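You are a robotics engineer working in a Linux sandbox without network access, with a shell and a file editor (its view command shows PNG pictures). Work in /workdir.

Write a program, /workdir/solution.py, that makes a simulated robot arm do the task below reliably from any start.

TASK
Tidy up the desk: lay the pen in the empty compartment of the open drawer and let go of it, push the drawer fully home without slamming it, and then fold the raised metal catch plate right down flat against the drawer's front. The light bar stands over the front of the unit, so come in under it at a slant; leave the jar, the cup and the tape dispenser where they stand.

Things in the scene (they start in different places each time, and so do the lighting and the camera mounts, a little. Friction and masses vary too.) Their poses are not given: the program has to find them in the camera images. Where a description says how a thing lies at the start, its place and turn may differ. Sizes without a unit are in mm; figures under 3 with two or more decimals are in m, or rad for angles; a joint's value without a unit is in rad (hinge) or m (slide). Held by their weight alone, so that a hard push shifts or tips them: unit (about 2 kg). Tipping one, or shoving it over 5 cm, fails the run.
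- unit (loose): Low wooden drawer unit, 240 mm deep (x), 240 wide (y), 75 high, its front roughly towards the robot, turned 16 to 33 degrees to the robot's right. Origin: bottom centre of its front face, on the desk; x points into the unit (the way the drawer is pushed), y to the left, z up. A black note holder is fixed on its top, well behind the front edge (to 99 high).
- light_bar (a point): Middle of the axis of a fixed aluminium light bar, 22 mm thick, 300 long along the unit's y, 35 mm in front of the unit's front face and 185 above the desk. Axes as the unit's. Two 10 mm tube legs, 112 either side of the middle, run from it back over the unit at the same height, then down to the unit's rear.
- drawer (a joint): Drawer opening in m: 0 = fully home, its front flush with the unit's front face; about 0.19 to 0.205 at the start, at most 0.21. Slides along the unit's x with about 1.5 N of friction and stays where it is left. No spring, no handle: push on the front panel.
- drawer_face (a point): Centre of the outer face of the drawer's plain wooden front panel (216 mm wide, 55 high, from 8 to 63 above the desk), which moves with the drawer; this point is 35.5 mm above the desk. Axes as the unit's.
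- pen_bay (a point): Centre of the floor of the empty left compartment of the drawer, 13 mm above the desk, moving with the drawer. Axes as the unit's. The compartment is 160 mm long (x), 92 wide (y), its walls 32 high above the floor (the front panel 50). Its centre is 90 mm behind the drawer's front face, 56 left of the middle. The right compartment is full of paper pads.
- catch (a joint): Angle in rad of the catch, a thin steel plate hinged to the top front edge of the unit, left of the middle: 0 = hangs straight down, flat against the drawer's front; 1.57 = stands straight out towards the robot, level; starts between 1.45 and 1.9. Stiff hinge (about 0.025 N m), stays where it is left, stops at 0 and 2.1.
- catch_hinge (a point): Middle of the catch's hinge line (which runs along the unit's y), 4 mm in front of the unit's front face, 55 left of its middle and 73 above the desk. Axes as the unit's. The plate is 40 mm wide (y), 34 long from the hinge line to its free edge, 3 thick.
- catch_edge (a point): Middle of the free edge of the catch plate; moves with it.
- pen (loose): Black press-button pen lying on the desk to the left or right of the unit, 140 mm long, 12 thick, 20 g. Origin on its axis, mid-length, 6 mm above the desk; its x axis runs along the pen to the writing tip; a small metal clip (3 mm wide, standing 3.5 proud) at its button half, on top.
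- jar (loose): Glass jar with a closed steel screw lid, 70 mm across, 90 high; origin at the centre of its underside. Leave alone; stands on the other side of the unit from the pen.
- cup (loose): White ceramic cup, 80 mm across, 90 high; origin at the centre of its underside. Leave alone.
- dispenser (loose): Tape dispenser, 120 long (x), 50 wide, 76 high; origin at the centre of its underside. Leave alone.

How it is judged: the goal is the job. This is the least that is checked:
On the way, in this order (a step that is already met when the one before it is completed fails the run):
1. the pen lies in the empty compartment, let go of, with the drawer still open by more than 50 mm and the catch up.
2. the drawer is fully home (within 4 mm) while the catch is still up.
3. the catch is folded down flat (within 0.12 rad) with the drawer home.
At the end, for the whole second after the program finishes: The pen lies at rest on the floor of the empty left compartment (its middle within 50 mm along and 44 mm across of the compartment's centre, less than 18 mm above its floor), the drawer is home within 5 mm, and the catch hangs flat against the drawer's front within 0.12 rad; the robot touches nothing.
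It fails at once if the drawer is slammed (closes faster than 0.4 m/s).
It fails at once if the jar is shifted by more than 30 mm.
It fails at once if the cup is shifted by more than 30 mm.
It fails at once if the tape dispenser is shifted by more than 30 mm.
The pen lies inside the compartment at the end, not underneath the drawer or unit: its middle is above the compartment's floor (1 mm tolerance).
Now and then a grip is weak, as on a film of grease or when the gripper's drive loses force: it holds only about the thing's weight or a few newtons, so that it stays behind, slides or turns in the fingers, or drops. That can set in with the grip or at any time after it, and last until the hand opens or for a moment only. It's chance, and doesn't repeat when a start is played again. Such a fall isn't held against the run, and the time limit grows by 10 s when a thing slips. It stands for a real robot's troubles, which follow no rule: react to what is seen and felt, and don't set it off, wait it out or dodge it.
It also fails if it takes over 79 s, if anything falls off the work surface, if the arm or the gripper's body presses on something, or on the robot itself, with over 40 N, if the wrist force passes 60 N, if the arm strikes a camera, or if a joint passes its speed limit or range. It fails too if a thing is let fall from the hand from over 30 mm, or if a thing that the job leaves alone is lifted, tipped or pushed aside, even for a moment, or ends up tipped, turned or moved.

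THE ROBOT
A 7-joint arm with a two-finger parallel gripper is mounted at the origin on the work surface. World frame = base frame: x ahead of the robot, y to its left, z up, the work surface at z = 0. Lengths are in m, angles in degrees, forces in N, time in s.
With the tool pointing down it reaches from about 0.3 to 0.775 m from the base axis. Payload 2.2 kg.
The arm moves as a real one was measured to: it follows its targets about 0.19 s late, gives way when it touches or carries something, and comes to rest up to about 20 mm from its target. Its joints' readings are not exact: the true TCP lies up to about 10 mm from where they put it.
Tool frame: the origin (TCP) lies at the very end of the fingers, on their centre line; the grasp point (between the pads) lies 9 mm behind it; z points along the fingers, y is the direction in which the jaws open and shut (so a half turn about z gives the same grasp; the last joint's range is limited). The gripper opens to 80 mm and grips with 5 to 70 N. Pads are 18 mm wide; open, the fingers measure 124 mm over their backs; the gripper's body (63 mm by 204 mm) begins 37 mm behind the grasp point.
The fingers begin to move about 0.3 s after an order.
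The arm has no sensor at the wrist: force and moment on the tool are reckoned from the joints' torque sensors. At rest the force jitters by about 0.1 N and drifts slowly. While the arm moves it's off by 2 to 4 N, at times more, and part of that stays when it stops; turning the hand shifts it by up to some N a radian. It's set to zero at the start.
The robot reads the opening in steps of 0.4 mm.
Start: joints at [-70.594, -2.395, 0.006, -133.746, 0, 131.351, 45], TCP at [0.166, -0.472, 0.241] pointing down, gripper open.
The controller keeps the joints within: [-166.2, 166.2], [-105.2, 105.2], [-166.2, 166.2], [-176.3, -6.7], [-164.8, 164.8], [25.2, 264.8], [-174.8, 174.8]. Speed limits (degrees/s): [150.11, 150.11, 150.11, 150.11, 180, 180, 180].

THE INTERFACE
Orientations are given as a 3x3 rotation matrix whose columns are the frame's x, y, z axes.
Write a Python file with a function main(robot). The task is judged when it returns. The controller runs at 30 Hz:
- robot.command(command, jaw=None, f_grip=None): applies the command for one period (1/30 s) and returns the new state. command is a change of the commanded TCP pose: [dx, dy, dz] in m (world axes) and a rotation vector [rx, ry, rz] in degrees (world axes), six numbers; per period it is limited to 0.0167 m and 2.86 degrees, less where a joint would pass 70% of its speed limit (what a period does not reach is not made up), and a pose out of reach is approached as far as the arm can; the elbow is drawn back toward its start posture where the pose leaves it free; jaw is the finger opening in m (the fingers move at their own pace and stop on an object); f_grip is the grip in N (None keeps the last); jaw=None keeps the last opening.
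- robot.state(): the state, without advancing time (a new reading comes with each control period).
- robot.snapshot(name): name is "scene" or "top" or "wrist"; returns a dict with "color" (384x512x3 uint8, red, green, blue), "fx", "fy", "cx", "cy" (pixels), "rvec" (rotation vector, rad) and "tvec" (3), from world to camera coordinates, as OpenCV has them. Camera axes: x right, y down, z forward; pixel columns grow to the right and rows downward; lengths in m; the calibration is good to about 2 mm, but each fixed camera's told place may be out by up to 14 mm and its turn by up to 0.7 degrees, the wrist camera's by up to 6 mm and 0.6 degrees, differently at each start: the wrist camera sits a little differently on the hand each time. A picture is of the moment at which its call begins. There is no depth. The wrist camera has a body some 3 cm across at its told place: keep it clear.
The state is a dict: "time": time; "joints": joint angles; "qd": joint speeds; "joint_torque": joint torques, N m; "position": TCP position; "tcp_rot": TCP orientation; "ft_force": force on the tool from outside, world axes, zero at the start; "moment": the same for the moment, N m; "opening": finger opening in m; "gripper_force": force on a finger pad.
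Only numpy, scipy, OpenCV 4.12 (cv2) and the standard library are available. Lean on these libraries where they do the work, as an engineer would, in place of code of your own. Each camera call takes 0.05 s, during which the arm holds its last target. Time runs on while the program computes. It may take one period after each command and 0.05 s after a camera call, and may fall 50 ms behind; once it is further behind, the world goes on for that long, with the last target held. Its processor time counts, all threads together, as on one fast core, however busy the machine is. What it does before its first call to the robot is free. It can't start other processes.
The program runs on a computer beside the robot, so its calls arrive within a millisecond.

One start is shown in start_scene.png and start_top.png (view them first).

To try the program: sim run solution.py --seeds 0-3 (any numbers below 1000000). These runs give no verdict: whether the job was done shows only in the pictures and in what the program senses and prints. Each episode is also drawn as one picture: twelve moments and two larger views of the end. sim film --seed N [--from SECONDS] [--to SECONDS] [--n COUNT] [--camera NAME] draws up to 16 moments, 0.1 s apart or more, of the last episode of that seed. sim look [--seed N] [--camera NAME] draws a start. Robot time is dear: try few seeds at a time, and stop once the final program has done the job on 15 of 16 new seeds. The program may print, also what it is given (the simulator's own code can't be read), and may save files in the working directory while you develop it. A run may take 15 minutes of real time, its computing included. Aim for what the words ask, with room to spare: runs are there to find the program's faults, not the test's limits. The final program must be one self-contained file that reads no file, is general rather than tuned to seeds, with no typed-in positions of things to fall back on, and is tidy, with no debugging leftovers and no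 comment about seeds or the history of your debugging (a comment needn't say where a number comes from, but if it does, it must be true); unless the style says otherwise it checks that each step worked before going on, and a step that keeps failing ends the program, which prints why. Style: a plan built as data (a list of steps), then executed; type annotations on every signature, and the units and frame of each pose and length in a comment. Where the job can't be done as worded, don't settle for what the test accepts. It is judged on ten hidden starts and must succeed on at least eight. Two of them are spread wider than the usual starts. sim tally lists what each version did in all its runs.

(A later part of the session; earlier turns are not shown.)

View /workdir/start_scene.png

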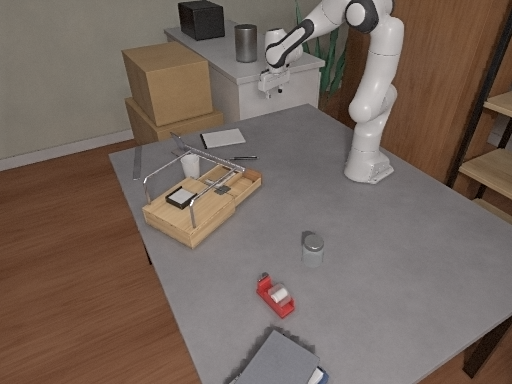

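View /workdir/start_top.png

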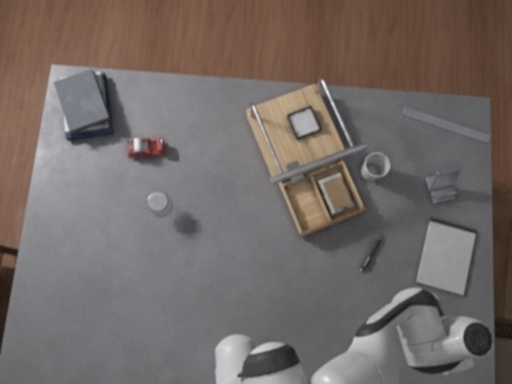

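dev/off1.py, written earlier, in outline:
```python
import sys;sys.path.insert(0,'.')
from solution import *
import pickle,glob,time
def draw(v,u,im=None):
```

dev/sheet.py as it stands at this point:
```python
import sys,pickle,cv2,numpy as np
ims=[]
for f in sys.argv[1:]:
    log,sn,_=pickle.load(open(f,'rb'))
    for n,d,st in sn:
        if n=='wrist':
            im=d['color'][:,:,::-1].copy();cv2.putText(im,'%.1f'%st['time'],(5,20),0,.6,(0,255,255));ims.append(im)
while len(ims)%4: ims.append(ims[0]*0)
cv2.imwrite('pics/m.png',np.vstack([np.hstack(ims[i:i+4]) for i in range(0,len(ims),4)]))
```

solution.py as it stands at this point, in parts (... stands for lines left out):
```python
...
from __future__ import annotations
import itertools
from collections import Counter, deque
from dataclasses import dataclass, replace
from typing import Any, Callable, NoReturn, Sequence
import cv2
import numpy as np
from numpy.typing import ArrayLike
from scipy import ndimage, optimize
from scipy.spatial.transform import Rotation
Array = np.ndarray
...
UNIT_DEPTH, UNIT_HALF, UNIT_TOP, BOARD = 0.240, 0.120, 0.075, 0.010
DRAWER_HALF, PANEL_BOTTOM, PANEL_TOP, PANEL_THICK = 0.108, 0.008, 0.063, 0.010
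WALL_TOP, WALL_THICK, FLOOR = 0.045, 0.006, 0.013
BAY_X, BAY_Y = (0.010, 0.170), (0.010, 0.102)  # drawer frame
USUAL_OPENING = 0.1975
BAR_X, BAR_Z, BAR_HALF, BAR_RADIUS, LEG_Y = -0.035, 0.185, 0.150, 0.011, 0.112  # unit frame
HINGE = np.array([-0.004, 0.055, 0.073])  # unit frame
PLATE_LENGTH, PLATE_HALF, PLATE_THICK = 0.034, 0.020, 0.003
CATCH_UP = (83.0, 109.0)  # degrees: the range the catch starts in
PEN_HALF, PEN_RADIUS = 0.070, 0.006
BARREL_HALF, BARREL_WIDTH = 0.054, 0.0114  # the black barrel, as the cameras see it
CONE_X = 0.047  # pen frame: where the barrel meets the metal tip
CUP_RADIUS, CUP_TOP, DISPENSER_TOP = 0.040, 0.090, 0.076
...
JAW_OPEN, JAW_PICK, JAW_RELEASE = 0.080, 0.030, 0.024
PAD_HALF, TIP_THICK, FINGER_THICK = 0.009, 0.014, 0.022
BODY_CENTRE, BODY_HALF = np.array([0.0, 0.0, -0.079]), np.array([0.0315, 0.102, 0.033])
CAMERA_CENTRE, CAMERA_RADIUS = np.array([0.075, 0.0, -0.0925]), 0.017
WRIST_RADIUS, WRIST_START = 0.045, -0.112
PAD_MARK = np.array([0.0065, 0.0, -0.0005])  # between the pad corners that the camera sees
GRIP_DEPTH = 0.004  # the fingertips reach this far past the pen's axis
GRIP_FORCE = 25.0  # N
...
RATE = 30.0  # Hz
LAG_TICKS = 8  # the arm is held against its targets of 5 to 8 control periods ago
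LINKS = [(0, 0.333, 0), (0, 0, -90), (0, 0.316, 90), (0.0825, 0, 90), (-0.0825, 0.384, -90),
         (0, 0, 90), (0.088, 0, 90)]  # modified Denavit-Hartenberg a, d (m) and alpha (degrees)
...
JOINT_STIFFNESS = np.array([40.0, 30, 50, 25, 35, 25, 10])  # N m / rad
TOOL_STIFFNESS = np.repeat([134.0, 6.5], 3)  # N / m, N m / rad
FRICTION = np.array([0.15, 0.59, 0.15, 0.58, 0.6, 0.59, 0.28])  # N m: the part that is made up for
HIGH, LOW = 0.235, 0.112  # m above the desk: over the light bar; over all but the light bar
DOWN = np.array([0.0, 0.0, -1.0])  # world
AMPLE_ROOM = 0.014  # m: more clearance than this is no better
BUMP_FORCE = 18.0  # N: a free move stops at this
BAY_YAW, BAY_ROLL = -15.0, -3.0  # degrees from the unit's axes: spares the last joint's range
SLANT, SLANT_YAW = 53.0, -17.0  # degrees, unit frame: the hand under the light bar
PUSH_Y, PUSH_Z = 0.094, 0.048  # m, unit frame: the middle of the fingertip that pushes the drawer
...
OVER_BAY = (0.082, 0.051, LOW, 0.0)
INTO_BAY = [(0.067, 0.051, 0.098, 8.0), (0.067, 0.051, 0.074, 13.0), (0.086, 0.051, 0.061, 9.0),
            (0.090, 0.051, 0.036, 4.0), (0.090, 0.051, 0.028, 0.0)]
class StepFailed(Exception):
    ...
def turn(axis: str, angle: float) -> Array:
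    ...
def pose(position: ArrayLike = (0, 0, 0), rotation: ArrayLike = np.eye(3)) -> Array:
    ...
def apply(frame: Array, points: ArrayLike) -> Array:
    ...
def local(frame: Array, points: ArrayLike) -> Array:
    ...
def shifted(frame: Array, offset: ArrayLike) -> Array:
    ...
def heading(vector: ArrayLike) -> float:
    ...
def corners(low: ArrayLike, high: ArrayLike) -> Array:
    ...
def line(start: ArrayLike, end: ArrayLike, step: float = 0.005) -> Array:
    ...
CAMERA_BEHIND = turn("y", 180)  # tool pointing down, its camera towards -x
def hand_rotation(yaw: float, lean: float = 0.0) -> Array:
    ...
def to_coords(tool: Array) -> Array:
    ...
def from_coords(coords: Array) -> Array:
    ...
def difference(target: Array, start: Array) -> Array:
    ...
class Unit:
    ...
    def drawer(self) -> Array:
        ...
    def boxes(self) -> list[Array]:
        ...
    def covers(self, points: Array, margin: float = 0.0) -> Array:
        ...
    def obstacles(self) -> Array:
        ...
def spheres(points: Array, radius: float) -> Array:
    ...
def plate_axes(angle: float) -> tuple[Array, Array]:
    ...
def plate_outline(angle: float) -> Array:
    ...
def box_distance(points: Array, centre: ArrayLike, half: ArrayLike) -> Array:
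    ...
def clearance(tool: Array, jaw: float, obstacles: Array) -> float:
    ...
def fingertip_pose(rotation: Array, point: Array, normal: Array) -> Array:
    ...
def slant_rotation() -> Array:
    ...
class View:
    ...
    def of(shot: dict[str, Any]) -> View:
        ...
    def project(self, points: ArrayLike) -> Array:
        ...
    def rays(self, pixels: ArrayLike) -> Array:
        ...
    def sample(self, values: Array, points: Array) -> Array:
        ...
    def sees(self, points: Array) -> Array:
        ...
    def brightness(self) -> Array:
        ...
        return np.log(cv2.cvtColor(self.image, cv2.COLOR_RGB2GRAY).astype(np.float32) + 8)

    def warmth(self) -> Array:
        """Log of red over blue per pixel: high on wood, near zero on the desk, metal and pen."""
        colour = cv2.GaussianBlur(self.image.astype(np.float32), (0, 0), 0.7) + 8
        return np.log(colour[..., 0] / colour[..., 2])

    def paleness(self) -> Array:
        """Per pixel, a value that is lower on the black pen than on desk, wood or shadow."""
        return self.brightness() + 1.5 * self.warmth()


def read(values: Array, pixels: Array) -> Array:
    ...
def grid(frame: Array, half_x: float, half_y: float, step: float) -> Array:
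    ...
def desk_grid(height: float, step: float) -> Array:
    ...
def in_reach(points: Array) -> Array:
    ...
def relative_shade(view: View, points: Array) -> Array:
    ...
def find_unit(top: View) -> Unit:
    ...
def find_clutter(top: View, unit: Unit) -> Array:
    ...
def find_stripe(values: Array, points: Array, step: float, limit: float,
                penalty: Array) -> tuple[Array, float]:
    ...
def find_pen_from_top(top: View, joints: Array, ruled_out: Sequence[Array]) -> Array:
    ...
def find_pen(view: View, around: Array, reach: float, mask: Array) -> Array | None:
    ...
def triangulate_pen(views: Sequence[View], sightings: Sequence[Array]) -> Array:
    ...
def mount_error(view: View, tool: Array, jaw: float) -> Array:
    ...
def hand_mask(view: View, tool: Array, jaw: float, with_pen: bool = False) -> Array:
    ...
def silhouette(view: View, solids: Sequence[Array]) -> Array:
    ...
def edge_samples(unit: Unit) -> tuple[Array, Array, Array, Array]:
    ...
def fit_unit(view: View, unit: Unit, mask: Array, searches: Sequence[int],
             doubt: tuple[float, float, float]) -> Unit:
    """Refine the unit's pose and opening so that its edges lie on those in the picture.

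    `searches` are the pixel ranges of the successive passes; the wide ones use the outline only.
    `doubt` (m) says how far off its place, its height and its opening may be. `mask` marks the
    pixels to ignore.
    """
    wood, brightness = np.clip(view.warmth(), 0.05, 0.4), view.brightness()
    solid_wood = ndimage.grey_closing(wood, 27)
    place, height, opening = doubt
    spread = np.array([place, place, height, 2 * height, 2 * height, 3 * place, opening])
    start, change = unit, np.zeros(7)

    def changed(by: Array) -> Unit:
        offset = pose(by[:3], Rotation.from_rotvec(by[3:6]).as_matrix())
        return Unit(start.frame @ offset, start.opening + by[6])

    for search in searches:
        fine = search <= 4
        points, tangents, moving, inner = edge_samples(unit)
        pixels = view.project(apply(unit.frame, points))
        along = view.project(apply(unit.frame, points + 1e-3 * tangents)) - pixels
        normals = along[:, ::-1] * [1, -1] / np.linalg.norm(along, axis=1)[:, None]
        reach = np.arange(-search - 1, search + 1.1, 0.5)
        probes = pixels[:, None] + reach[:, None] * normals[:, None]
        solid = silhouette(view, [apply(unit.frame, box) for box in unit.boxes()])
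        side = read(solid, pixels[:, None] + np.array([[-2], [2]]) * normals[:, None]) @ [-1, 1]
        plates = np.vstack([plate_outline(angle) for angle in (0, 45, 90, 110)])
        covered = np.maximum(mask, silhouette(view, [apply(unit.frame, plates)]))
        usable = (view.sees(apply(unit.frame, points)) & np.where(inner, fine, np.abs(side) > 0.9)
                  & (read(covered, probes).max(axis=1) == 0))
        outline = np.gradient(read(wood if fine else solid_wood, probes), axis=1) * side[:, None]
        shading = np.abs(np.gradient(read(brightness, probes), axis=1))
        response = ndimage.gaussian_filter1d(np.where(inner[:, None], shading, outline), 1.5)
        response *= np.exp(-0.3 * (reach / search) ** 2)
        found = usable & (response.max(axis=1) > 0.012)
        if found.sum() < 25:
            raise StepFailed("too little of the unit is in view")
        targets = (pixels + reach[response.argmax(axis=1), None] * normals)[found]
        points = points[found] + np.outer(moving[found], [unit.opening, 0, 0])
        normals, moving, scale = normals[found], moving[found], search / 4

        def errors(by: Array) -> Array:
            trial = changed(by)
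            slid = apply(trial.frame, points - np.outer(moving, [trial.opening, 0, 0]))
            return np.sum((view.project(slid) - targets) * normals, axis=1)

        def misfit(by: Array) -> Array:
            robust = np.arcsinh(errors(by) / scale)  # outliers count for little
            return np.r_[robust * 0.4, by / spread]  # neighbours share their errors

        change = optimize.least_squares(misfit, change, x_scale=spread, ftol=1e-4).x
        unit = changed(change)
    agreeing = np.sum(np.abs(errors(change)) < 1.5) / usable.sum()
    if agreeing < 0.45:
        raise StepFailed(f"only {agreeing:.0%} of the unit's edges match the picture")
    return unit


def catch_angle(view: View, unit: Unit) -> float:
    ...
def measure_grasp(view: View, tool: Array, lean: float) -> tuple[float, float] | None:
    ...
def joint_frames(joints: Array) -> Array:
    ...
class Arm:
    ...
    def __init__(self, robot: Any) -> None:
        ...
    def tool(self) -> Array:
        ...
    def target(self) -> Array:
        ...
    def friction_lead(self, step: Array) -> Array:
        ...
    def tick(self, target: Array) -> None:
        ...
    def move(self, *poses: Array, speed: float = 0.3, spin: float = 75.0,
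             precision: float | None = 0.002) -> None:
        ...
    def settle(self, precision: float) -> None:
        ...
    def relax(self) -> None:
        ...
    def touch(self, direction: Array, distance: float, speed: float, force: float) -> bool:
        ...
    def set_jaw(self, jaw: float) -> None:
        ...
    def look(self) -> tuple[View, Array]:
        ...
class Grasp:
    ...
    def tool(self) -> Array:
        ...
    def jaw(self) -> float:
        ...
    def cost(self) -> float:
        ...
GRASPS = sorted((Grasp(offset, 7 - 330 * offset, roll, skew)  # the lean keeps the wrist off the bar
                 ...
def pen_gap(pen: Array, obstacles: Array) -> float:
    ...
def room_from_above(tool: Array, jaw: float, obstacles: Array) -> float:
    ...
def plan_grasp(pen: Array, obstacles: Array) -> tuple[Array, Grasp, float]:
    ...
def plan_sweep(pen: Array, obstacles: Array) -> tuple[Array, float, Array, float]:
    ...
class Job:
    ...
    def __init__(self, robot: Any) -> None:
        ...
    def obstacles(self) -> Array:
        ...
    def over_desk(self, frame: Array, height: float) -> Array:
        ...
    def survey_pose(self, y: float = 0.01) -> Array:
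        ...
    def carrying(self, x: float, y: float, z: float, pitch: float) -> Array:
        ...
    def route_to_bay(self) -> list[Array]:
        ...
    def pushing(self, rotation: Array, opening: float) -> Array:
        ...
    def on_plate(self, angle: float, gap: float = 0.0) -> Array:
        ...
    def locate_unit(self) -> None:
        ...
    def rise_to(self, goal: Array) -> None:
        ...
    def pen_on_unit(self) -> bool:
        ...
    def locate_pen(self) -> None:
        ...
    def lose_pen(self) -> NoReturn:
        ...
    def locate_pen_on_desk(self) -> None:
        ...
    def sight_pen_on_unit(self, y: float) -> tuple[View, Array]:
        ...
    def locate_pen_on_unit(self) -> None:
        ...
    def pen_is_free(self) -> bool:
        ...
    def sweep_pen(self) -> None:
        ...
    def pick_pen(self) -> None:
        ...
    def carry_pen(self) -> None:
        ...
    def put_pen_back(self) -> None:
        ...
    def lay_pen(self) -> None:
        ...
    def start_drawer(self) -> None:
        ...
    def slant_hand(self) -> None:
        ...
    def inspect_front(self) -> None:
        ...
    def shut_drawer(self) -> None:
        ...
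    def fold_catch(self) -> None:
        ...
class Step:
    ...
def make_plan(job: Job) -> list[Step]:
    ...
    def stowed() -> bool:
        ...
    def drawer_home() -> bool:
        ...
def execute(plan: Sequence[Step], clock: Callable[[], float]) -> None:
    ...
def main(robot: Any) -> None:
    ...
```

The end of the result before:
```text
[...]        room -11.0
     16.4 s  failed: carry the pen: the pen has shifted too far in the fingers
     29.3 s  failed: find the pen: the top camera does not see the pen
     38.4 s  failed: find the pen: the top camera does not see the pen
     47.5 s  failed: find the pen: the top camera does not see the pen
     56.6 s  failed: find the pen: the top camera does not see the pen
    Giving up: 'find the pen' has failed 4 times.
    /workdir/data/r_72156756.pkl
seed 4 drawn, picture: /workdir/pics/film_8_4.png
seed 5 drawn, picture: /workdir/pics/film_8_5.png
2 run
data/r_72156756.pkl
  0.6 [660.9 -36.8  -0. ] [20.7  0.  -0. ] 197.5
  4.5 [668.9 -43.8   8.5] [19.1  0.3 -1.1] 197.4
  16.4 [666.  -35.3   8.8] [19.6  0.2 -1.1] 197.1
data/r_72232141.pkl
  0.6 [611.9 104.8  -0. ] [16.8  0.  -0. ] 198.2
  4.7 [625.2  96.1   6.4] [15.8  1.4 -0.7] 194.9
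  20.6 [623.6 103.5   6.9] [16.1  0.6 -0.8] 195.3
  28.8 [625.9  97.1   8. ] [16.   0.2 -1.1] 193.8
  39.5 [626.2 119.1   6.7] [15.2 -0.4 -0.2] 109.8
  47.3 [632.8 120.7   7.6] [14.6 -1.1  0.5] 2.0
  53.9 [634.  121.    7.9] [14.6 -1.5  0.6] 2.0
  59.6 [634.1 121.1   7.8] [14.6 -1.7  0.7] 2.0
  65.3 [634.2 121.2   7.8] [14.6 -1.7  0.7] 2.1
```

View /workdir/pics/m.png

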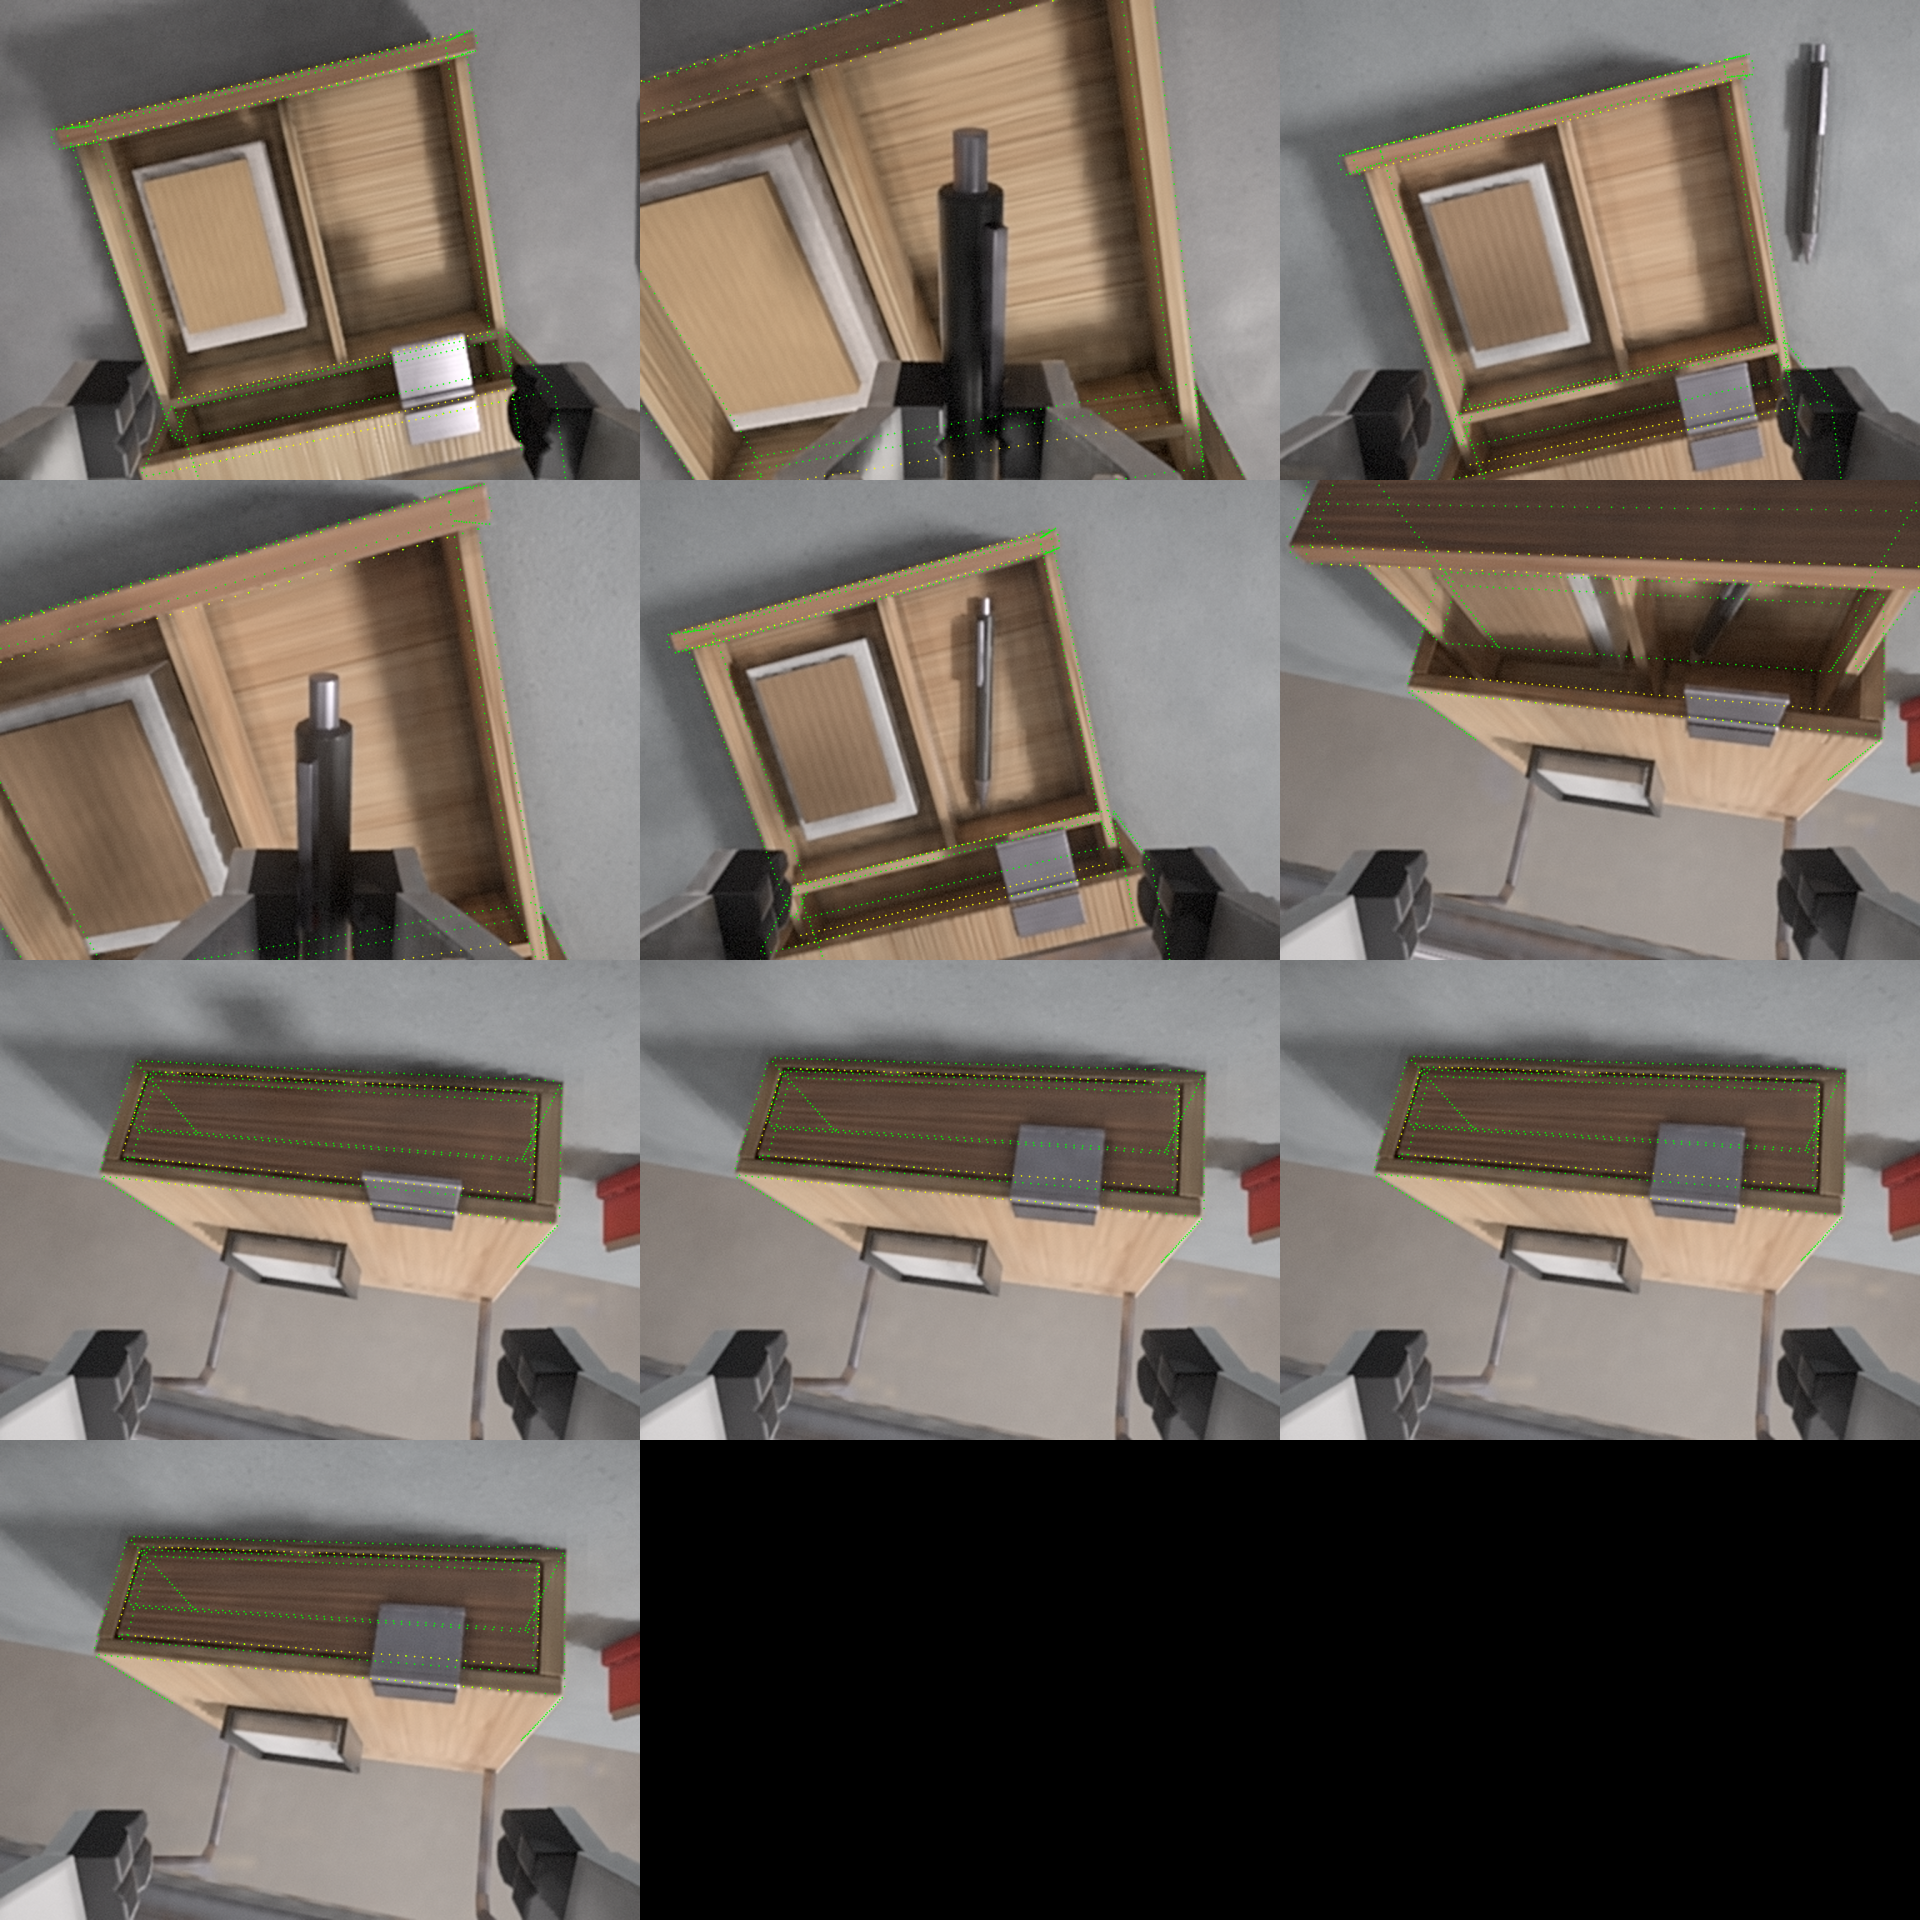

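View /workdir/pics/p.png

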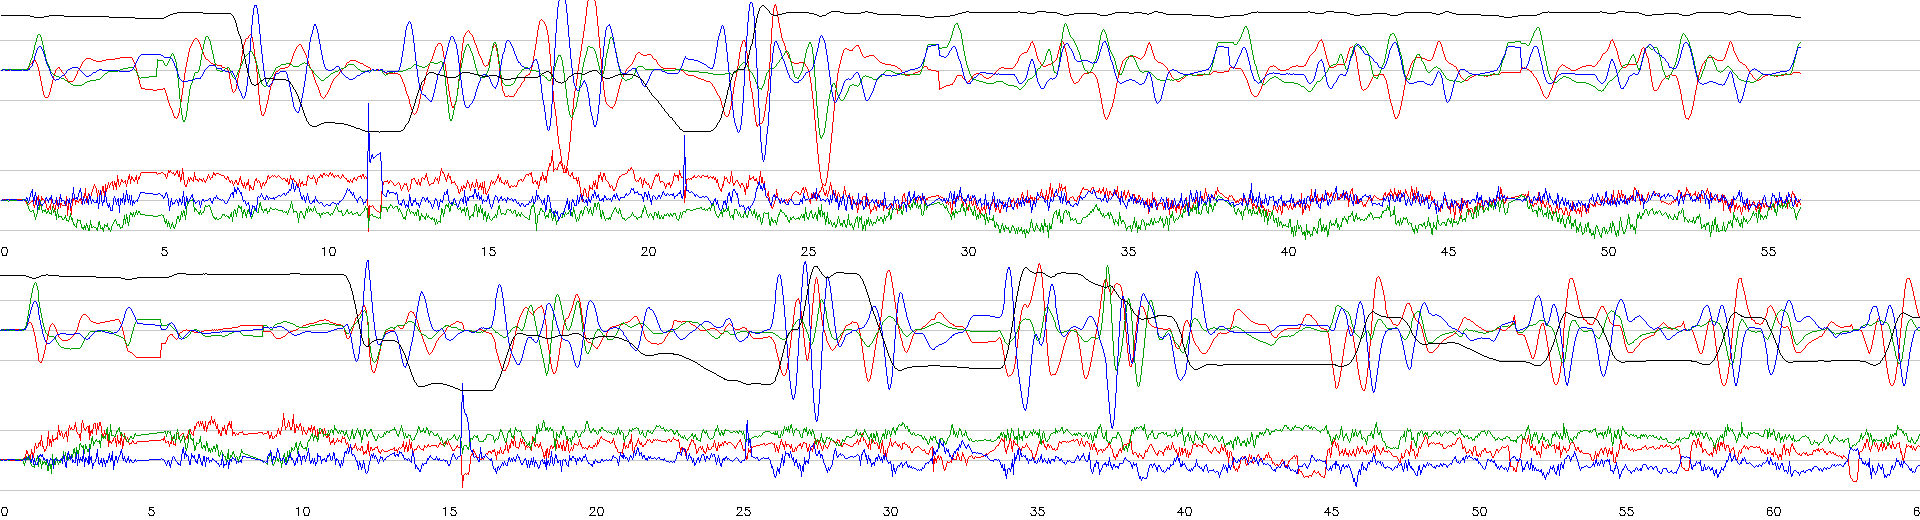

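```bash
cd /workdir; python3 - <<'E'
s=open('solution.py').read()
def rep(a,b):
    global s
    assert s.count(a)==1,(s.count(a),a)
    s=s.replace(a,b)
rep('''    def paleness(self)''','''    def tint(self) -> Array:
        """Red less blue per pixel, as a share of white: linear, so it places edges without bias."""
        colour = cv2.GaussianBlur(self.image.astype(np.float32), (0, 0), 0.7)
        return (colour[..., 0] - colour[..., 2]) / 255

    def paleness(self)''')
rep('''    wood, brightness = np.clip(view.warmth(), 0.05, 0.4), view.brightness()
    solid_wood = ndimage.grey_closing(wood, 27)
''','''    wood, brightness = 3 * view.tint(), view.brightness()
    solid_wood = ndimage.grey_closing(np.clip(view.warmth(), 0.1, 0.4), 27)
''')
open('solution.py','w').write(s)
E
cat > dev/zoom.py <<'E'
import sys;sys.path[:0]=['.','dev']
from solution import *
from off1 import desc
import pickle
log,sn,notes=pickle.load(open('data/r_72232141.pkl','rb'));N=[n for n in notes if n[0]=='f'];ims=[]
for n in N[5:7]:
    k,d,st=[s for s in sn if s[2]['time']<=n[1]][-1];v=replace(View.of(d),frame=n[2]);m=hand_mask(v,pose(st['position'],st['tcp_rot']),.08)
    u=fit_unit(v,Unit(n[3],n[4]),m,*n[7]);print(desc(u),catch_angle(v,u))
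    fr=u.frame@pose([0,0,.0375],np.c_[[0,-1,0],[0,0,-1],[1,0,0]]);g=cv2.convertScaleAbs(v.sample(v.image,grid(fr,.13,.048,.00014))[:,:,::-1],alpha=1.7)
    P=lambda y,z:(int((.13-y)/.00014),int((.0855-z)/.00014))
    for y0,y1,z0,z1 in ((-.12,.12,0,.075),(-.108,.108,.008,.063)):
        for y in np.linspace(y0,y1,25):
            for z in (z0,z1): cv2.circle(g,P(y,z),2,(0,255,0),-1)
        for z in np.linspace(z0,z1,8):
            for y in (y0,y1): cv2.circle(g,P(y,z),2,(0,255,0),-1)
    v2=View(v.image,v.matrix,np.linalg.inv(u.frame)@v.frame)
    for p in plate_outline(0 if n is N[6] else 90):
        e=v2.frame[:3,3];q=e+(p-e)*(0-e[0])/(p[0]-e[0]);cv2.circle(g,P(q[1],q[2]),4,(0,0,255),-1)
    ims.append(g)
cv2.imwrite('pics/m.png',np.vstack(ims))
E
python3 dev/zoom.py
```

View /workdir/pics/m.png

```text
(array([632.2, 120.7,   7.9]), array([15. , -0.8,  0.9]), np.float64(2.0)) 88.0
(array([633.3, 121. ,   8.2]), array([15. , -1.2,  1. ]), np.float64(2.0)) 15.0
```

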